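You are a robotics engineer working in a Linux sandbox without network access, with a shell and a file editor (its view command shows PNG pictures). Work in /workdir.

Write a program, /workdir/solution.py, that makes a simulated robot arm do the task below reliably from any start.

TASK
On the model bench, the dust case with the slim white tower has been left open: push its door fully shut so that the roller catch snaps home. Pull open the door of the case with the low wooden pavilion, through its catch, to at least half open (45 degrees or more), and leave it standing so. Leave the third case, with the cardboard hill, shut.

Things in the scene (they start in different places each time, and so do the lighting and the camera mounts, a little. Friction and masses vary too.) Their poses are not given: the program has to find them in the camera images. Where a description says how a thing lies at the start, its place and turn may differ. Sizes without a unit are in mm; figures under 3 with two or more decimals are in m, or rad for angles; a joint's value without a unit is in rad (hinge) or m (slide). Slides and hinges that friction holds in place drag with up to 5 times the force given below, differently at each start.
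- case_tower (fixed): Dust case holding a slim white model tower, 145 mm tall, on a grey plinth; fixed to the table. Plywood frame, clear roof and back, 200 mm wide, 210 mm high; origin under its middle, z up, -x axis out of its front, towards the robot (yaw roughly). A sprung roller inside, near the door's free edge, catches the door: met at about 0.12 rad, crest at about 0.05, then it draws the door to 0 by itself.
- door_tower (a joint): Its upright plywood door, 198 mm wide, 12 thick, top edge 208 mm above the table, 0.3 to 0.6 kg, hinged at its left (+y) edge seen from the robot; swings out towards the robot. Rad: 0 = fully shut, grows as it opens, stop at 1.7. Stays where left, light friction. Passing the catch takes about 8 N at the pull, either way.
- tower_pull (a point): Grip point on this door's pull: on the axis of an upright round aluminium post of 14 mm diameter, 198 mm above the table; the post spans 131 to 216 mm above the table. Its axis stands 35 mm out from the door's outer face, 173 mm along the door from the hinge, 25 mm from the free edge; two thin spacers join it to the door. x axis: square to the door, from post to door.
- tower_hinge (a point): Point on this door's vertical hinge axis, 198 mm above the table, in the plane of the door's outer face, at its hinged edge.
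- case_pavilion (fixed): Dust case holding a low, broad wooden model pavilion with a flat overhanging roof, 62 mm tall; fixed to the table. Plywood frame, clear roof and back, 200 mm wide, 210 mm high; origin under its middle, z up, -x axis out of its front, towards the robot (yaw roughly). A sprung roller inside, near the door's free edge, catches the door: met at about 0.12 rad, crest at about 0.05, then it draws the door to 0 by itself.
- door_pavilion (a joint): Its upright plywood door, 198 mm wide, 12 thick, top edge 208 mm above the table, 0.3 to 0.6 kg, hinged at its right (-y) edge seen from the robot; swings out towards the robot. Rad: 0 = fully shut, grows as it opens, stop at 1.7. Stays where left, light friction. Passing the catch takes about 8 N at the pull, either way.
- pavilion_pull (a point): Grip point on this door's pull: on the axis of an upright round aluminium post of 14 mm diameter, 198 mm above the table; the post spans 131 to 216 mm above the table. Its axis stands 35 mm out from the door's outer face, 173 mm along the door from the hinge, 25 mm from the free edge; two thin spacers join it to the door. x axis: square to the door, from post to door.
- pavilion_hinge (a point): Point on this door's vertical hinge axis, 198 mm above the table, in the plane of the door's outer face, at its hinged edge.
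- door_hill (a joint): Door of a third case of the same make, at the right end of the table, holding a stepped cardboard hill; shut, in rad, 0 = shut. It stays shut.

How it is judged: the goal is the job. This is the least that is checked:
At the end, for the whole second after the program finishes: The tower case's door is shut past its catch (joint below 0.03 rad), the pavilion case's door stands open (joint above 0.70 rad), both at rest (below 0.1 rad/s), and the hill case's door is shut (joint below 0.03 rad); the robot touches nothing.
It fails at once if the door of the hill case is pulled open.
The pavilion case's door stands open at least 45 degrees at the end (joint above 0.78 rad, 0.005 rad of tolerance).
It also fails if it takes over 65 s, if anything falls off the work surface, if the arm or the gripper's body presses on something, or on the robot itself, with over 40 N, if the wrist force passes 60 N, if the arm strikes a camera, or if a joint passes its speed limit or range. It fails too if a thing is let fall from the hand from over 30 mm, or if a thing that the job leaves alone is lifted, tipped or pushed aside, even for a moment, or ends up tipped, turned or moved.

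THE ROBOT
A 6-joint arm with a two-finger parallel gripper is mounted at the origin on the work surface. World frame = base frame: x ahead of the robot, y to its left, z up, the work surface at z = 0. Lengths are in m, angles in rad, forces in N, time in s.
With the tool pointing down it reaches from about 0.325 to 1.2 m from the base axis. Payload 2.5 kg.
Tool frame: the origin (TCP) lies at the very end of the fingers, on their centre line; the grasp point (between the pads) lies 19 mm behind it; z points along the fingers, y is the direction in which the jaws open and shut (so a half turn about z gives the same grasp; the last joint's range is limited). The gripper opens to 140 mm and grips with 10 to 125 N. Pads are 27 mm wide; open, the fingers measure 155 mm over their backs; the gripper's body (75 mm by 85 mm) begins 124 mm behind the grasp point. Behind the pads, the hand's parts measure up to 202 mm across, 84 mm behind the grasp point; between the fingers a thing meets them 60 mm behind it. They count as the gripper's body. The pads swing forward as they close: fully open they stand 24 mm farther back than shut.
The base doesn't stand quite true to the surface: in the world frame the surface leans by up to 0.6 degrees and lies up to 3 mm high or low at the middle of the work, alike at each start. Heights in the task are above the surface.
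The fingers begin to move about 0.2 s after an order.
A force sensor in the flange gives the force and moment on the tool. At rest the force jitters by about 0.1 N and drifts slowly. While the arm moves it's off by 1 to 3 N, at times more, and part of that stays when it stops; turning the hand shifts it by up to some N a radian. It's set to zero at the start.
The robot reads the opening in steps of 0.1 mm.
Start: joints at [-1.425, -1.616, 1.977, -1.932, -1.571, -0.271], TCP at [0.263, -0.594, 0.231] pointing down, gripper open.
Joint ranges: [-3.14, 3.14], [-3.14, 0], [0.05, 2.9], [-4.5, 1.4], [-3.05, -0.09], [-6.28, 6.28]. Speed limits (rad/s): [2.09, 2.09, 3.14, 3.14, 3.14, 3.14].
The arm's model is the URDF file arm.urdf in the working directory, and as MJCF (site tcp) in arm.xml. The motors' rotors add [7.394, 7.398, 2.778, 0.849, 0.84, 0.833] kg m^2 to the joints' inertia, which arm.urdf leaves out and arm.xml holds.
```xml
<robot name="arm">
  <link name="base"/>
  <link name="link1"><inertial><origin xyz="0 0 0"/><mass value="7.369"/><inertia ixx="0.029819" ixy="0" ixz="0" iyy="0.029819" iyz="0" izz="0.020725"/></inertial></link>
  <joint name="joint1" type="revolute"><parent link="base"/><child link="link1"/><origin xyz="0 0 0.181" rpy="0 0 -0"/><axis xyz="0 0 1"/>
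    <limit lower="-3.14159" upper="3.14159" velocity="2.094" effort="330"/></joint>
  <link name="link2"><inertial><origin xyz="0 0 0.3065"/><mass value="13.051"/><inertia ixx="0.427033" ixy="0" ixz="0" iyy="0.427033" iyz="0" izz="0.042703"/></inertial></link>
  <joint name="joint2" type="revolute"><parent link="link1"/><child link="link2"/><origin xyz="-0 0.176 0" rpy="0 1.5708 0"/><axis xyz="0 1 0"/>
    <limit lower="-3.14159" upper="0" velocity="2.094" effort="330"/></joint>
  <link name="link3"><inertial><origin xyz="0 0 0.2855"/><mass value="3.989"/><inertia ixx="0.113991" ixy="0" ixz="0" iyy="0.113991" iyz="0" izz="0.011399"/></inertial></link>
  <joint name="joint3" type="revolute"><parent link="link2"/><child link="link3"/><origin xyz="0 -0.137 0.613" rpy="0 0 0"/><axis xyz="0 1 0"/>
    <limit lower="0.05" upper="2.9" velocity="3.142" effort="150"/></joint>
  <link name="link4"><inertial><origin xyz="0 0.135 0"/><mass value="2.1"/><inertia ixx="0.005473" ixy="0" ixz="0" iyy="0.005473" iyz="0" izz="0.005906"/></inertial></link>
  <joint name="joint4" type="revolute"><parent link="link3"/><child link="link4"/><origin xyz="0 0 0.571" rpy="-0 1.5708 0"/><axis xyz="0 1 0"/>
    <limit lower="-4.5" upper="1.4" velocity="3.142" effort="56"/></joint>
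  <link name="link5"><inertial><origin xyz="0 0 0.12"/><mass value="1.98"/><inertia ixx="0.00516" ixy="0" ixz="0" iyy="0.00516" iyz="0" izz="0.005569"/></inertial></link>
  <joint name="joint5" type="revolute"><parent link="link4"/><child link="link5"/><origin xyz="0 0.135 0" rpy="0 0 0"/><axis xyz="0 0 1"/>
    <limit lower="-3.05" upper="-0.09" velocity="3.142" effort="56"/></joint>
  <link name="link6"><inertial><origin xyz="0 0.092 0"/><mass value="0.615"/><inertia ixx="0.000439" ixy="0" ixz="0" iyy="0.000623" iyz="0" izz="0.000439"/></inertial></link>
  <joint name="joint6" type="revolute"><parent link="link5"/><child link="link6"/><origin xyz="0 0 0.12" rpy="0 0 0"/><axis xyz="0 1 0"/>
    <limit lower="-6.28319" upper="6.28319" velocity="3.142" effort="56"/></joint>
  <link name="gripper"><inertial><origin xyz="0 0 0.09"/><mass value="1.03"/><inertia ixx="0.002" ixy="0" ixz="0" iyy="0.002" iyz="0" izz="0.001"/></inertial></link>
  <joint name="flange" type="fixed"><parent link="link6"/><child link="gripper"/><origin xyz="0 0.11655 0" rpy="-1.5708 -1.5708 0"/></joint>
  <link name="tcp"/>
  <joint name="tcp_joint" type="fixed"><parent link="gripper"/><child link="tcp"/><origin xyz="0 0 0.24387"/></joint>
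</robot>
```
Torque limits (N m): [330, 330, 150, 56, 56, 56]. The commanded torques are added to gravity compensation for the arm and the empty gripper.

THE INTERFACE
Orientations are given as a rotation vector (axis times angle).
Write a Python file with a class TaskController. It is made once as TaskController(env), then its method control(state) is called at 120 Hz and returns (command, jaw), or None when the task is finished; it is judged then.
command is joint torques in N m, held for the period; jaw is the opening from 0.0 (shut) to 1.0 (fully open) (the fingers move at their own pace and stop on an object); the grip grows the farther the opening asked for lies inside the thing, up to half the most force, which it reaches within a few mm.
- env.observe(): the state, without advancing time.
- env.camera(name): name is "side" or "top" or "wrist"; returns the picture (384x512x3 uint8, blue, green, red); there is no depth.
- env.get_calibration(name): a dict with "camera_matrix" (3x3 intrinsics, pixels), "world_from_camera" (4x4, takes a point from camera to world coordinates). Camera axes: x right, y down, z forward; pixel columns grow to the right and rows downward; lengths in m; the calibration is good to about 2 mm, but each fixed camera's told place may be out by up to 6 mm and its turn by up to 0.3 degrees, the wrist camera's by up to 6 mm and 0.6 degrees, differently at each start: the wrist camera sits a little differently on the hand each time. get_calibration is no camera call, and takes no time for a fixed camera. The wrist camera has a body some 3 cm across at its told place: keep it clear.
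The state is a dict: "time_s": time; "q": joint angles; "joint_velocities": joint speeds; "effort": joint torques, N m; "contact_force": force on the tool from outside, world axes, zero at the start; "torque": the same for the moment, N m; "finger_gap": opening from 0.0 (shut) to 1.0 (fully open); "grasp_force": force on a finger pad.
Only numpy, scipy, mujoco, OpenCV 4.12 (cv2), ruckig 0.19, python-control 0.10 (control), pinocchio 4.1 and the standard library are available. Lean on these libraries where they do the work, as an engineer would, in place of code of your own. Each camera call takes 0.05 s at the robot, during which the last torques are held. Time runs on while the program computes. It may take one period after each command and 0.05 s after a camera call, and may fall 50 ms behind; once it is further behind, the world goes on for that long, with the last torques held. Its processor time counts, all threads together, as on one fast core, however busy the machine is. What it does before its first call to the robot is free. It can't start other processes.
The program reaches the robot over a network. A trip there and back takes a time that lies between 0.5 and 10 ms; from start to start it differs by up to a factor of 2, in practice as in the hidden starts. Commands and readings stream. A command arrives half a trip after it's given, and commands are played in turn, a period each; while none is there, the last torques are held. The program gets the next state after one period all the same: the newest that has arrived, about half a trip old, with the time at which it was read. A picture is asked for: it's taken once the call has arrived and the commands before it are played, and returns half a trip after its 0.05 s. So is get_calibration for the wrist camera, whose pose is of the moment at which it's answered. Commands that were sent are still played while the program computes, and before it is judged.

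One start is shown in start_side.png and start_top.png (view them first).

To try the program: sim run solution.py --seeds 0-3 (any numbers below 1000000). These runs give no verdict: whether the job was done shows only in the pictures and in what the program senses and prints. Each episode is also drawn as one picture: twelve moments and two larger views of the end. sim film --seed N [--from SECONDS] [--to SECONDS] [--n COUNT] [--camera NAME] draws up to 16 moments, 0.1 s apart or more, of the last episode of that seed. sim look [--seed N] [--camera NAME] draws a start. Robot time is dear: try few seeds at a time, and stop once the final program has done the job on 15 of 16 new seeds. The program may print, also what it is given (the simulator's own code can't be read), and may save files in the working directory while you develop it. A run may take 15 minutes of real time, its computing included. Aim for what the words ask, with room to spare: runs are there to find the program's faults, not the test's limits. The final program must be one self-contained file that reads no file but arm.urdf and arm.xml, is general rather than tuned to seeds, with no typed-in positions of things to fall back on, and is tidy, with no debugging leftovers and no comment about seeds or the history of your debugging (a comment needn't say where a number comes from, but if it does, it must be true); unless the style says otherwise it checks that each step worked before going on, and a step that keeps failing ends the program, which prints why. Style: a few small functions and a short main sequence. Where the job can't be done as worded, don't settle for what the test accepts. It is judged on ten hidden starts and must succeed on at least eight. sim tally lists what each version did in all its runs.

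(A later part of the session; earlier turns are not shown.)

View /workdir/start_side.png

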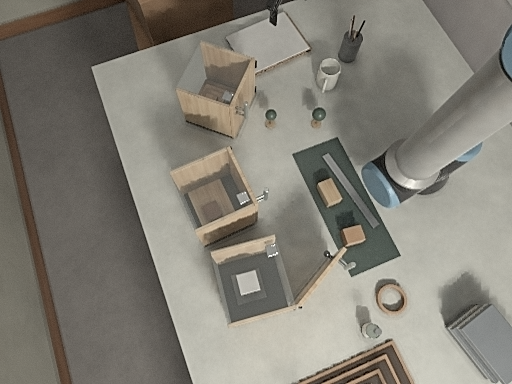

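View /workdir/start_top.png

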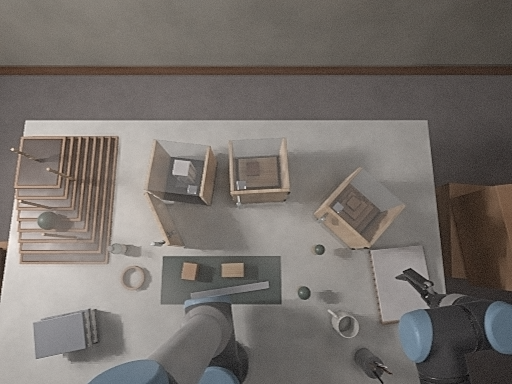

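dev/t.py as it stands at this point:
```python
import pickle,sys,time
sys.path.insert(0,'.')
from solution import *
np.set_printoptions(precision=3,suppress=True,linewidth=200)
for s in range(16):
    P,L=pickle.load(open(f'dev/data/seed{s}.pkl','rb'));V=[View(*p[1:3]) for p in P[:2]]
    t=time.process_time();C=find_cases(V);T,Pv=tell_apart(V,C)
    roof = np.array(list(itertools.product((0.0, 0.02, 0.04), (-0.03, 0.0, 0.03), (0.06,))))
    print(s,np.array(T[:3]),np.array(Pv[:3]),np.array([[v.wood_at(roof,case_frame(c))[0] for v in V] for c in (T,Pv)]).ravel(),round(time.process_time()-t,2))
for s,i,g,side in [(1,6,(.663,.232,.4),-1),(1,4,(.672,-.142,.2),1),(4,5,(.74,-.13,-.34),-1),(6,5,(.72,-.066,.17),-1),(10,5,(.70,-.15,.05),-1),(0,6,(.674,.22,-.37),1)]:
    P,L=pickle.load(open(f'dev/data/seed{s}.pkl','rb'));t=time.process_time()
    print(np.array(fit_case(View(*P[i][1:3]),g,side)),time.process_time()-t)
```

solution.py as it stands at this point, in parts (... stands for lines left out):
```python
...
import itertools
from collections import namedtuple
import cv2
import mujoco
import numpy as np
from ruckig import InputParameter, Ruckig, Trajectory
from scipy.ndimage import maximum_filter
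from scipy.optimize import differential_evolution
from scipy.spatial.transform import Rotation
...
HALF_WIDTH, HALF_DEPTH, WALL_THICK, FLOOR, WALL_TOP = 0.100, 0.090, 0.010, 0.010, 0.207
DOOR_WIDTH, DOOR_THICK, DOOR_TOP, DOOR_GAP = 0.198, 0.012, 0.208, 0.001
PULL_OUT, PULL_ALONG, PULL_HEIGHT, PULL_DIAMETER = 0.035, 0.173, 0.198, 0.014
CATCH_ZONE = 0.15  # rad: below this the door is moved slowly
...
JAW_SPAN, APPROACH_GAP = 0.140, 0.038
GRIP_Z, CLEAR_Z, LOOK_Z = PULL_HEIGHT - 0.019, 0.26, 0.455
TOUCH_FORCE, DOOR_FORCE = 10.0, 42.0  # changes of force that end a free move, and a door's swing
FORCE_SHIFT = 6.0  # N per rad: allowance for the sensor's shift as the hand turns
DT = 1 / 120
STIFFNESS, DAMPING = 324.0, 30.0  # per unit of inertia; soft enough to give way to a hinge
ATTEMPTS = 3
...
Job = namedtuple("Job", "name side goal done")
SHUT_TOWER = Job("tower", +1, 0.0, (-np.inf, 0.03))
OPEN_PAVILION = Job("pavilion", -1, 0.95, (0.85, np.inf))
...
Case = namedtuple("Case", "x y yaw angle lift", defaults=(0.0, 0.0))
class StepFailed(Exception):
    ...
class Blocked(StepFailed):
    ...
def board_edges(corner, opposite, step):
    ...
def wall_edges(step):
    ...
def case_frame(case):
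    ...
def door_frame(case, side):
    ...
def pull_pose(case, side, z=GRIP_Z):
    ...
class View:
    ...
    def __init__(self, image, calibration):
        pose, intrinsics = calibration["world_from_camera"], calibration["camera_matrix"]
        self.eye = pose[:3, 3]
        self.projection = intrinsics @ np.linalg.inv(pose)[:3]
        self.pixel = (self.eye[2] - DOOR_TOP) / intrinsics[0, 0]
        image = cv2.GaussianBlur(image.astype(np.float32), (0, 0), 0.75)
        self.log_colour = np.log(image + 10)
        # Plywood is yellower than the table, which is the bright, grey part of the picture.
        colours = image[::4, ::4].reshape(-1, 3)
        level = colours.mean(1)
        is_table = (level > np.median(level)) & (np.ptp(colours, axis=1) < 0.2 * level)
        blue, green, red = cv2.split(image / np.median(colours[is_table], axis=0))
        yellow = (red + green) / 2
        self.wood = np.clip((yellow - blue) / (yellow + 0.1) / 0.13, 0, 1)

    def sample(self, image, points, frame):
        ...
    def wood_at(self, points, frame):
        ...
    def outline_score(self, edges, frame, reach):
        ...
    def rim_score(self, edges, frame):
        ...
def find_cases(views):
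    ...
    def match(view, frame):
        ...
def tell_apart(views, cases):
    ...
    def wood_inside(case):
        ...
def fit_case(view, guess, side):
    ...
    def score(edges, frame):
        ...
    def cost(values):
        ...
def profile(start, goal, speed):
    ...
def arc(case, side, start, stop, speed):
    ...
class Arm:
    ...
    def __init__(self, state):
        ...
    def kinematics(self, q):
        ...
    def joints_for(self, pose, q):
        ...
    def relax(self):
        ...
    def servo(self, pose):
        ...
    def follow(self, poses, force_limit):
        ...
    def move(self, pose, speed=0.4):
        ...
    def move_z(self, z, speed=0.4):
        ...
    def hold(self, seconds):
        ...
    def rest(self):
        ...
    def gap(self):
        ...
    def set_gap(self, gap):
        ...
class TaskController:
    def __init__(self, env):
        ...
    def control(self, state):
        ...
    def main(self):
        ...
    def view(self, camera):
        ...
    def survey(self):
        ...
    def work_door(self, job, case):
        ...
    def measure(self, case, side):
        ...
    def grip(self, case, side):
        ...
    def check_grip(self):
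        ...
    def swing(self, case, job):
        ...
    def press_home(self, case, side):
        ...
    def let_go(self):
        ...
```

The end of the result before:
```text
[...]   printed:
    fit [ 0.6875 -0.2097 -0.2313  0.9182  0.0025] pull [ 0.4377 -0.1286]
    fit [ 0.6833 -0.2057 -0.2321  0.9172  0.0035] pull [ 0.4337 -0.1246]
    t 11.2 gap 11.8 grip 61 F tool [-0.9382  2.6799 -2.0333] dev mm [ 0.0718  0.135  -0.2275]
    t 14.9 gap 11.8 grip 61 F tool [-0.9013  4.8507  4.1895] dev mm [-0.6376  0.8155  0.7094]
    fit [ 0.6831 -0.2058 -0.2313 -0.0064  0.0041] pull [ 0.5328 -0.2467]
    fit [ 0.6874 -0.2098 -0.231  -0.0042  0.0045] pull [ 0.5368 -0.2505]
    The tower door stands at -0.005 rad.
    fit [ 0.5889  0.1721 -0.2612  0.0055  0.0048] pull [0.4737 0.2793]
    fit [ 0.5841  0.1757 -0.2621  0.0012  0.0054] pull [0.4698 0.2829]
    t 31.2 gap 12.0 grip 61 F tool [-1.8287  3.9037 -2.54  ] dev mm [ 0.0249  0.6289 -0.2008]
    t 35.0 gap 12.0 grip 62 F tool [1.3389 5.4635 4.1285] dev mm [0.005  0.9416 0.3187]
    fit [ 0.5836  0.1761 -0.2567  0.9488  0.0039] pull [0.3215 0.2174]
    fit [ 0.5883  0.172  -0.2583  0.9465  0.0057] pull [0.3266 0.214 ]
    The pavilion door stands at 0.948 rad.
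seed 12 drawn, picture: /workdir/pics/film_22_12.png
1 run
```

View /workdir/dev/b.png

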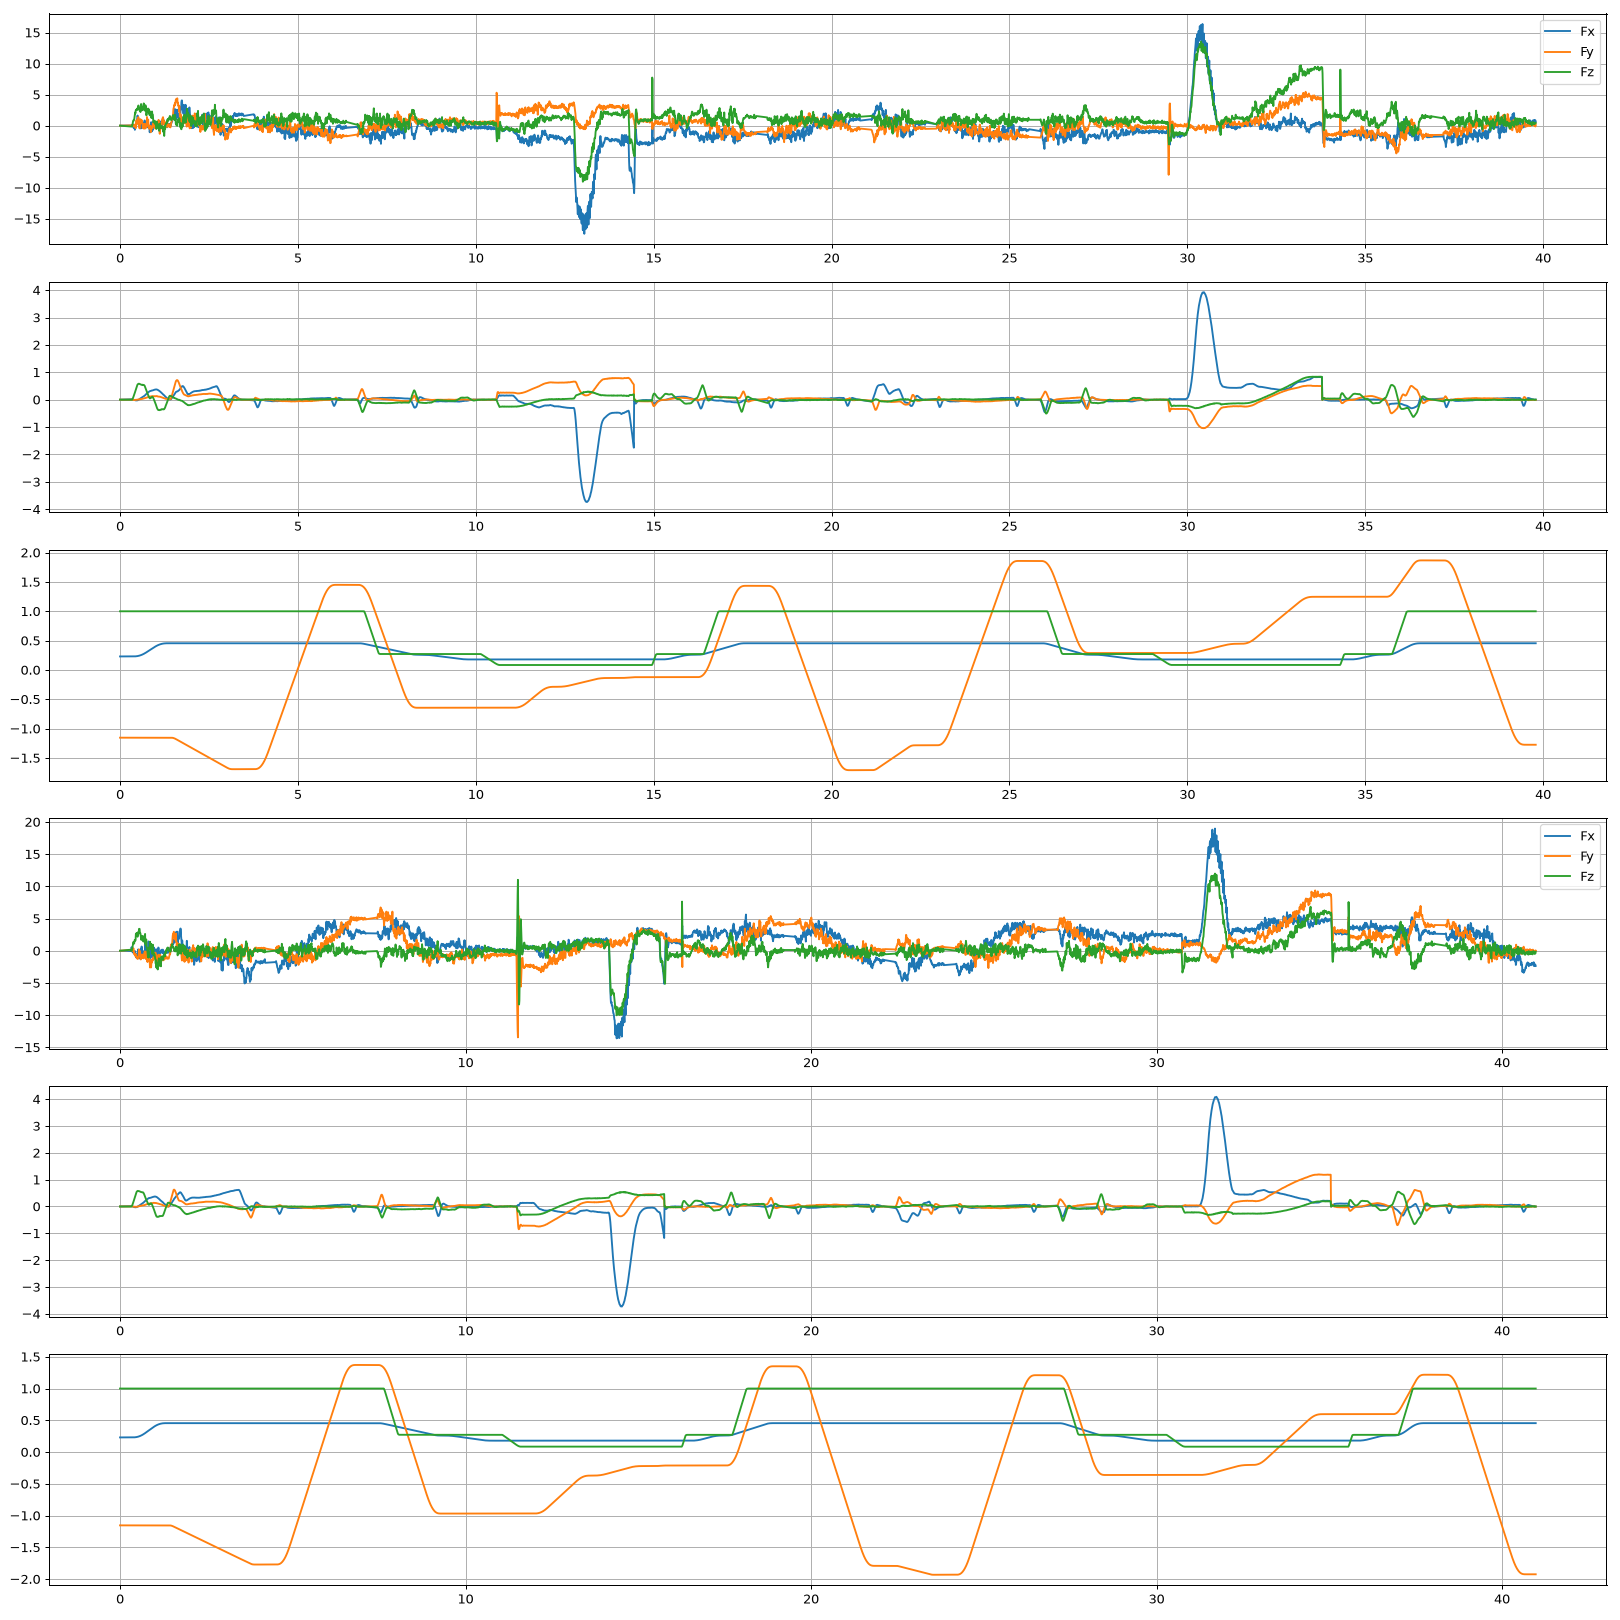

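```bash
cd /workdir; python3 -c "
import pickle,cv2,numpy as np
P,L,F=pickle.load(open('dev/data/run3.pkl','rb'))
ims=[cv2.resize(p[1],None,fx=1.8,fy=1.8,interpolation=cv2.INTER_CUBIC) for p in P[-4:]]
cv2.imwrite('dev/a.png',np.vstack([np.hstack([ims[0],ims[1]]),np.hstack([ims[3],ims[2]])]))"
```

View /workdir/dev/a.png

View /workdir/pics/film_20_3.png

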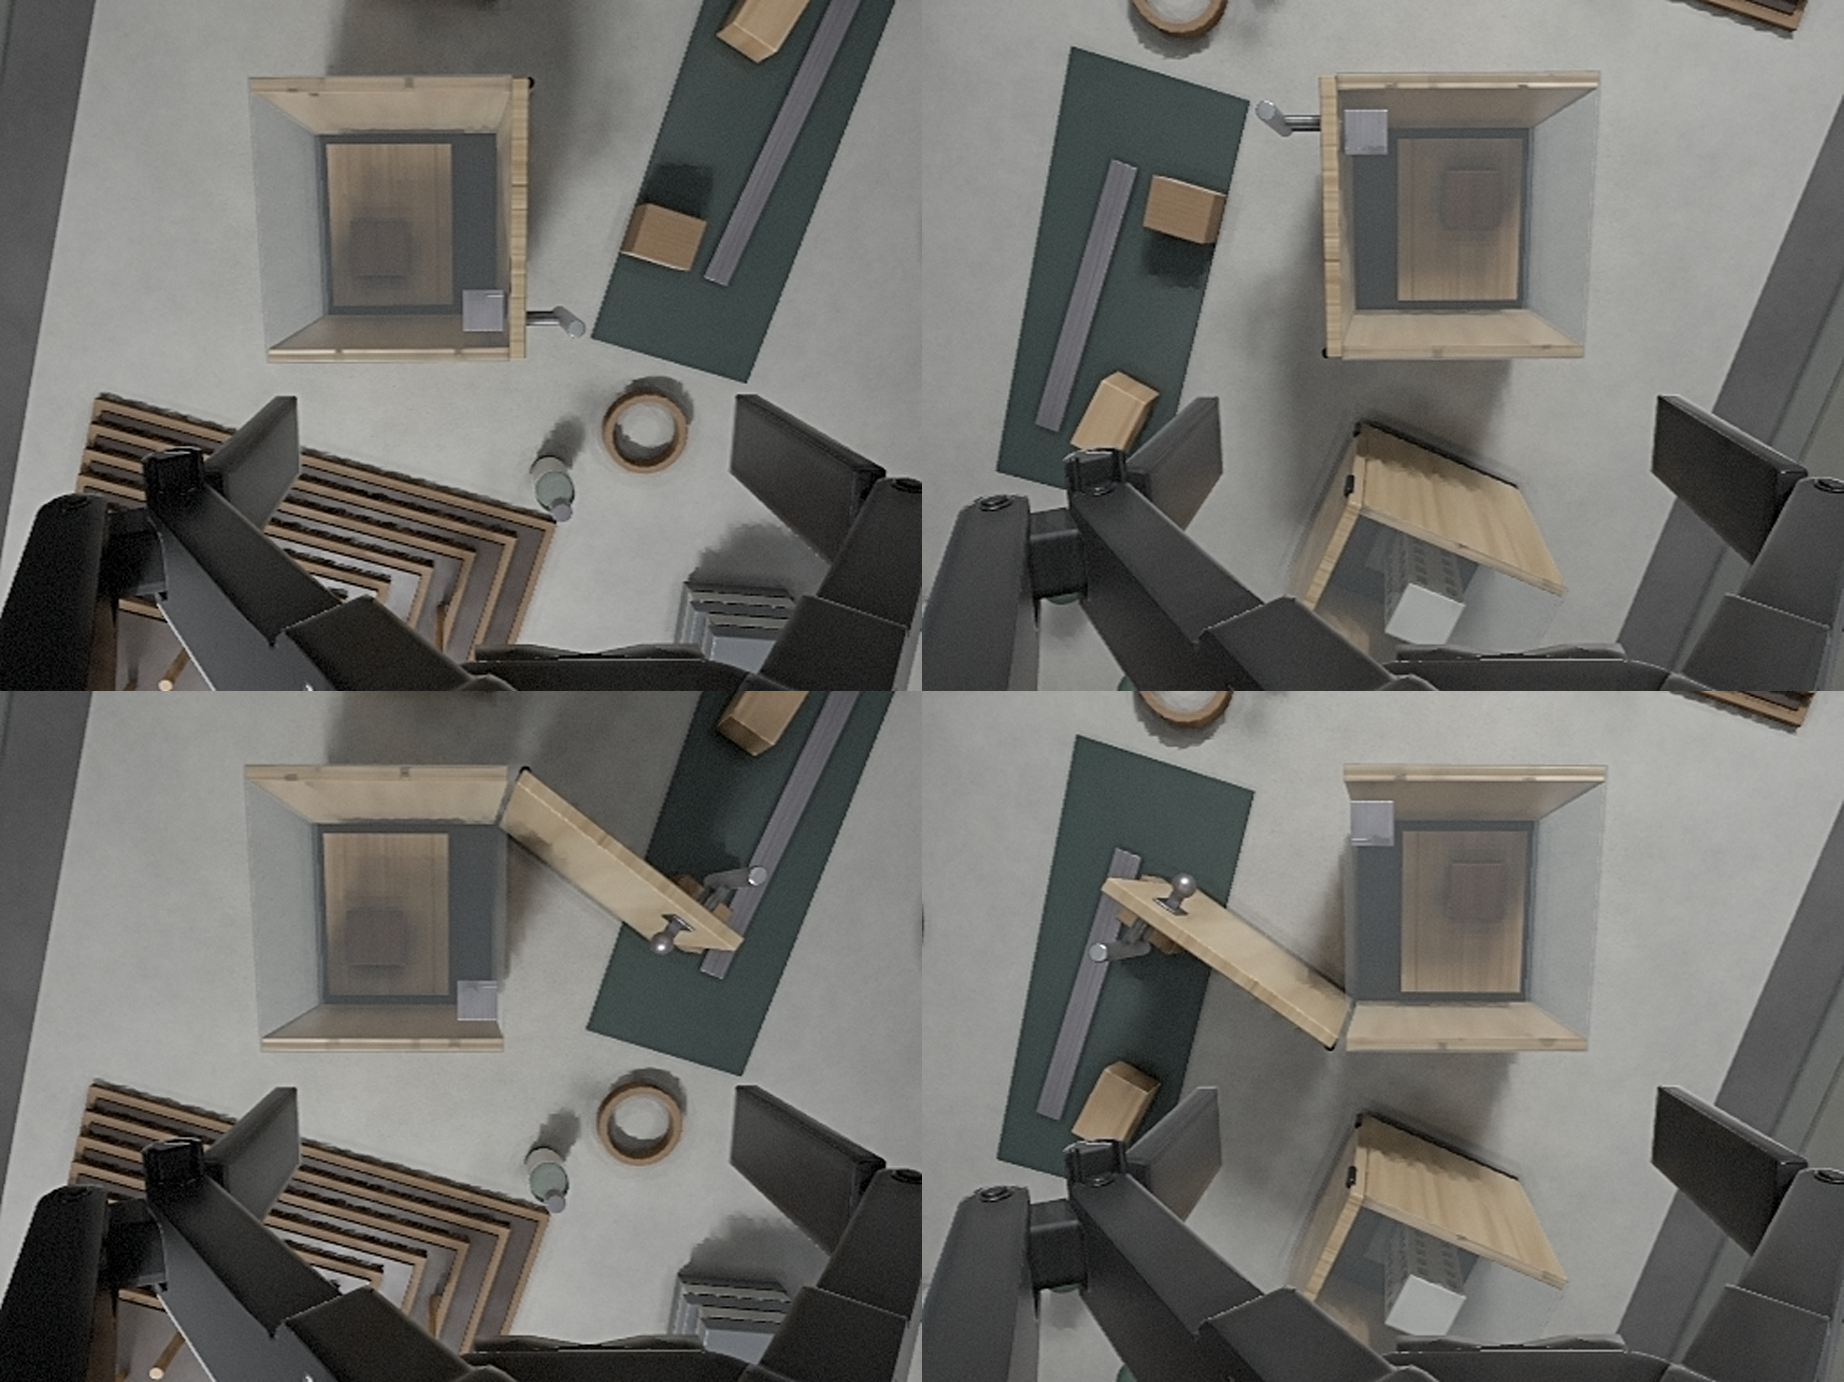

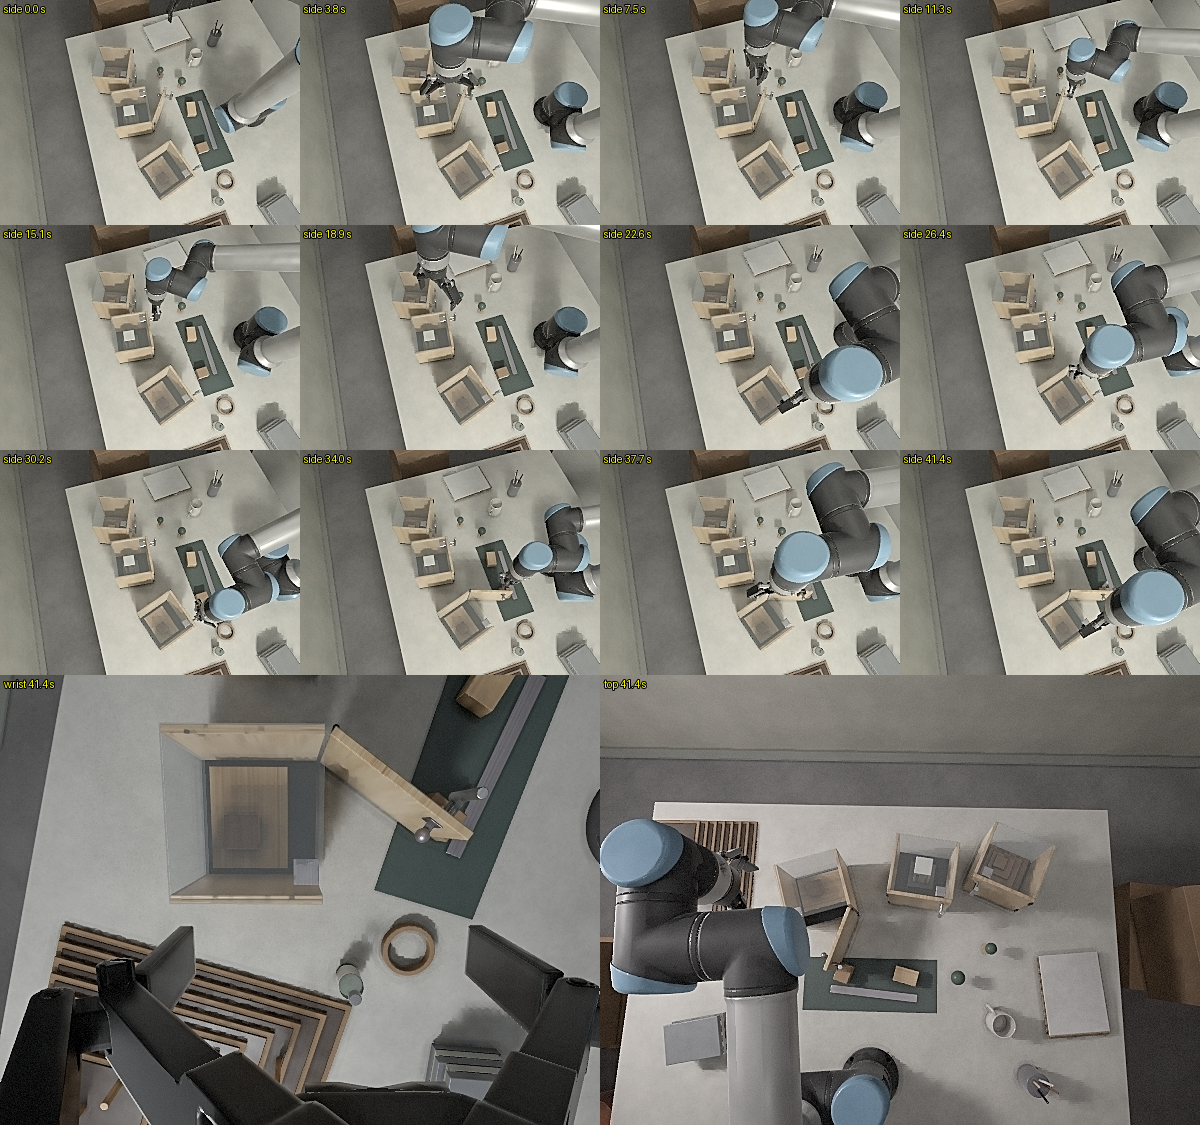

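```bash
cd /workdir; sim film --seed 3 --from 31 --to 41.4 --n 4 --camera top; python3 -c "
import pickle,cv2,numpy as np
P,L,F=pickle.load(open('dev/data/run3.pkl','rb'))
e=cv2.resize(cv2.imread('pics/film_20_3.png')[675:,600:],(512,384),interpolation=cv2.INTER_AREA)
z=lambda im:cv2.resize(im,None,fx=7,fy=7,interpolation=cv2.INTER_CUBIC)
a=np.hstack([z(i[210:300,150:270]) for i in (P[1][1],e)])
b=np.hstack([z(i[80:170,320:440]) for i in (P[-4][1],P[-1][1])])
cv2.imwrite('dev/a.png',np.vstack([a,b]))"
```

View /workdir/dev/a.png

```text
picture: /workdir/pics/part_0_3.png
```

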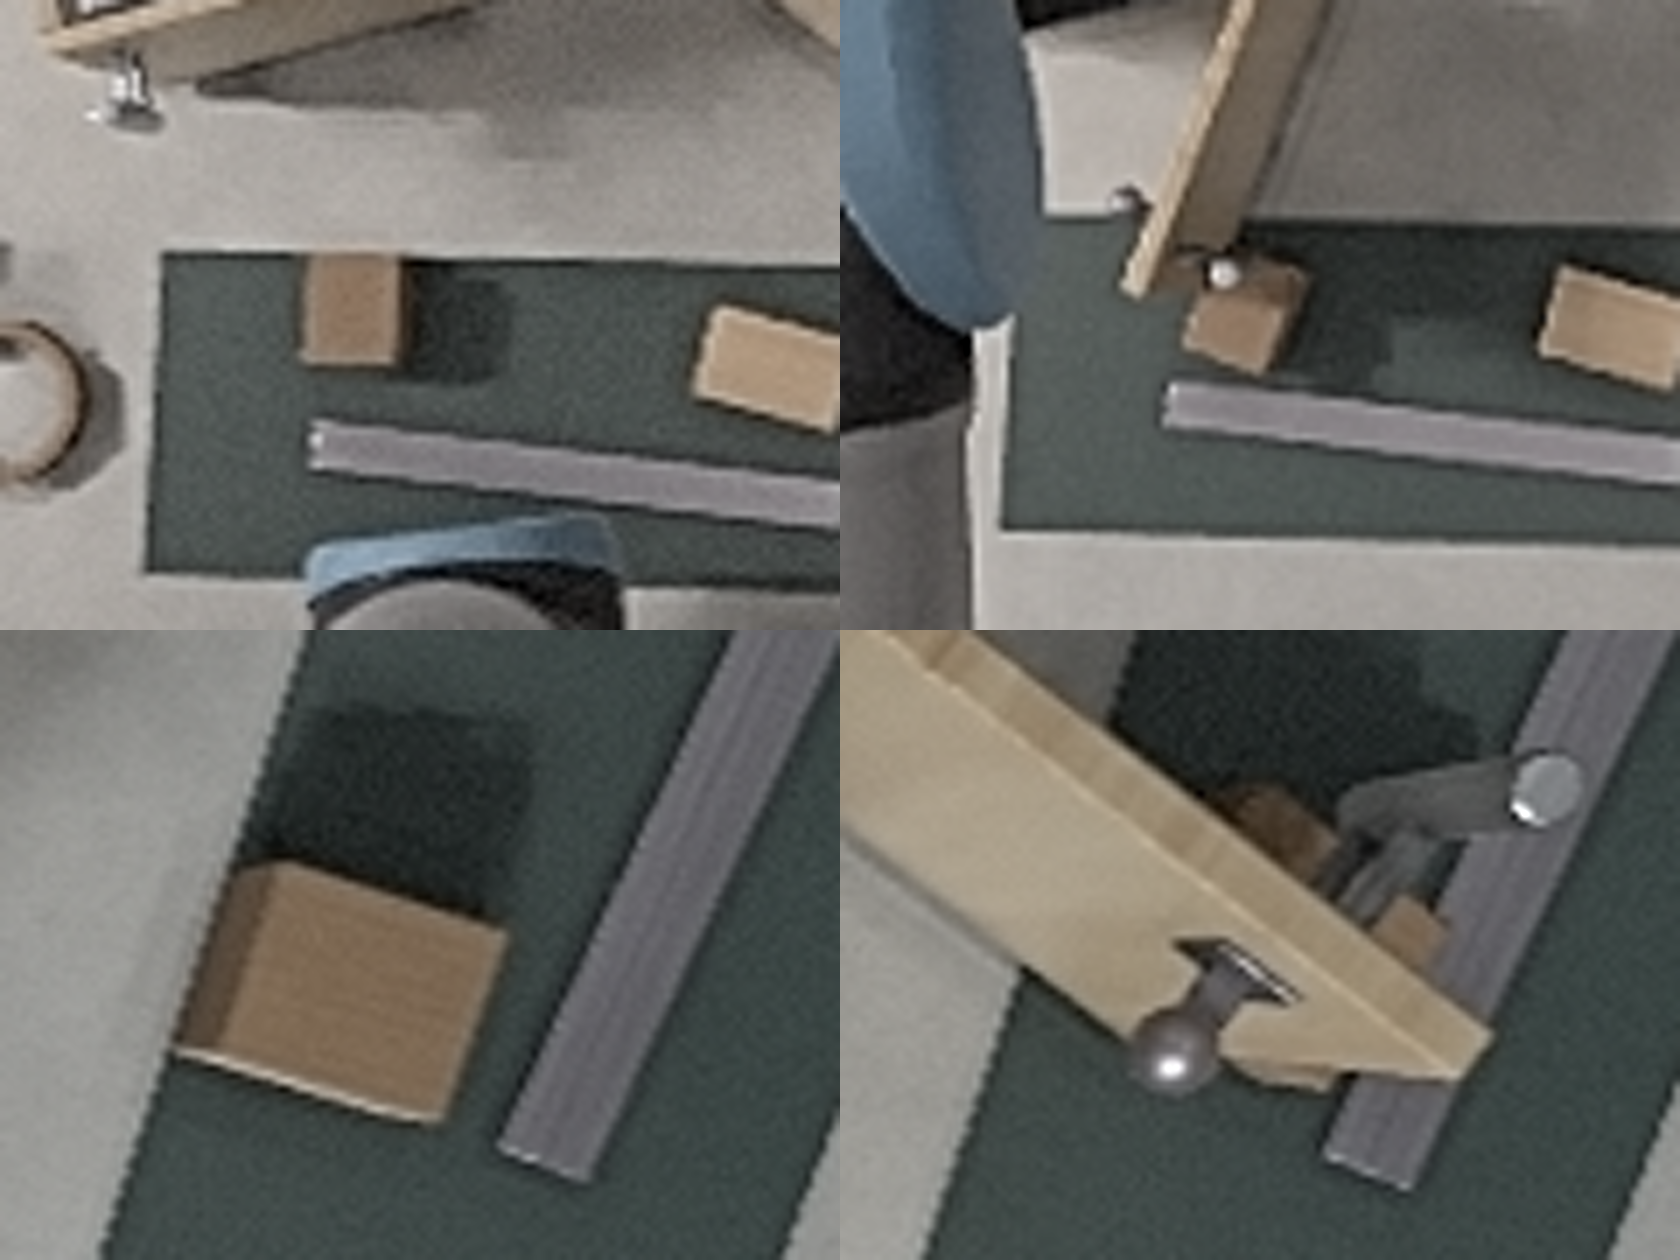

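```bash
cd /workdir; cat > dev/t.py <<'E'
import pickle,sys
sys.path.insert(0,'.')
from solution import *
P,L,F=pickle.load(open('dev/data/run3.pkl','rb'))
cal=P[-4][2];K=cal['camera_matrix'];W=cal['world_from_camera'];case=Case(*F[-4][0]);h,yaw,_=door_frame(case._replace(angle=0),-1)
def back(u,v,z):
    r=W[:3,:3]@np.linalg.solve(K,[320+(u+.5)/7-.5,80+(v-630+.5)/7-.5,1]);p=W[:3,3]+r*(z+case.lift-W[2,3])/r[2]
    w=(complex(*p[:2])-h)*np.exp(-1j*yaw)/1j
    return p.round(3),round(abs(w),3),round(np.angle(w),3)
for uv in [(235,875),(173,1048)]: print(back(*uv,.003))
for z in (.03,.04):
  for uv in [(282,862),(508,932),(442,1122),(222,1058)]: print(z,back(*uv,z))
E
python3 dev/t.py; sim film --seed 3 --from 32.2 --to 33.7 --n 16 --camera top
```

```text
(array([0.39 , 0.099, 0.01 ]), np.float64(0.154), np.float64(0.995))
(array([0.391, 0.146, 0.01 ]), np.float64(0.172), np.float64(0.728))
0.03 (array([0.387, 0.095, 0.037]), np.float64(0.157), np.float64(1.025))
0.03 (array([0.326, 0.095, 0.037]), np.float64(0.216), np.float64(1.094))
0.03 (array([0.325, 0.145, 0.037]), np.float64(0.231), np.float64(0.881))
0.03 (array([0.385, 0.145, 0.037]), np.float64(0.178), np.float64(0.748))
0.04 (array([0.389, 0.096, 0.047]), np.float64(0.154), np.float64(1.014))
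0.04 (array([0.329, 0.096, 0.047]), np.float64(0.213), np.float64(1.086))
0.04 (array([0.329, 0.145, 0.047]), np.float64(0.228), np.float64(0.874))
0.04 (array([0.387, 0.146, 0.047]), np.float64(0.175), np.float64(0.74))
picture: /workdir/pics/part_1_3.png
```

```bash
cd /workdir; python3 - <<'E'
s=open('solution.py').read()
def rep(a,b):
    global s
    assert s.count(a)==1,a
    s=s.replace(a,b)
rep('''        self.wood = np.clip((yellow - blue) / (yellow + 0.1) / 0.13, 0, 1)
''','''        self.yellowness = (yellow - blue) / (yellow + 0.1)
        self.wood = np.clip(self.yellowness / 0.13, 0, 1)
''')
open('solution.py','w').write(s)
E
cat > dev/t.py <<'E'
import pickle,sys
sys.path.insert(0,'.')
from solution import *
import matplotlib.pyplot as plt
f,ax=plt.subplots(2,4,figsize=(20,10))
for k,(s,i) in enumerate([(0,-4),(3,-4),(4,-4),(12,-4)]):
    P,L,F=pickle.load(open(f'dev/data/run{s}.pkl','rb'))
    v=View(*P[i][1:3]);ax[0,k].imshow(P[i][1][:,:,::-1]);ax[1,k].imshow(v.yellowness,vmin=0,vmax=.4,cmap='nipy_spectral')
plt.colorbar(ax[1,3].images[0]);plt.tight_layout();plt.savefig('dev/a.png',dpi=90)
f,ax=plt.subplots(3,4,figsize=(20,12))
for k,(s,i) in enumerate([(0,4),(1,4),(6,4),(10,4),(0,7),(1,7),(6,7),(10,7),(9,0),(9,1),(8,1),(11,1)]):
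    P,L=pickle.load(open(f'dev/data/seed{s}.pkl','rb'))
    ax.flat[k].imshow(View(*P[i][1:3]).yellowness,vmin=0,vmax=.4,cmap='nipy_spectral')
plt.tight_layout();plt.savefig('dev/b.png',dpi=90)
E
python3 dev/t.py
```

View /workdir/dev/a.png

View /workdir/dev/b.png

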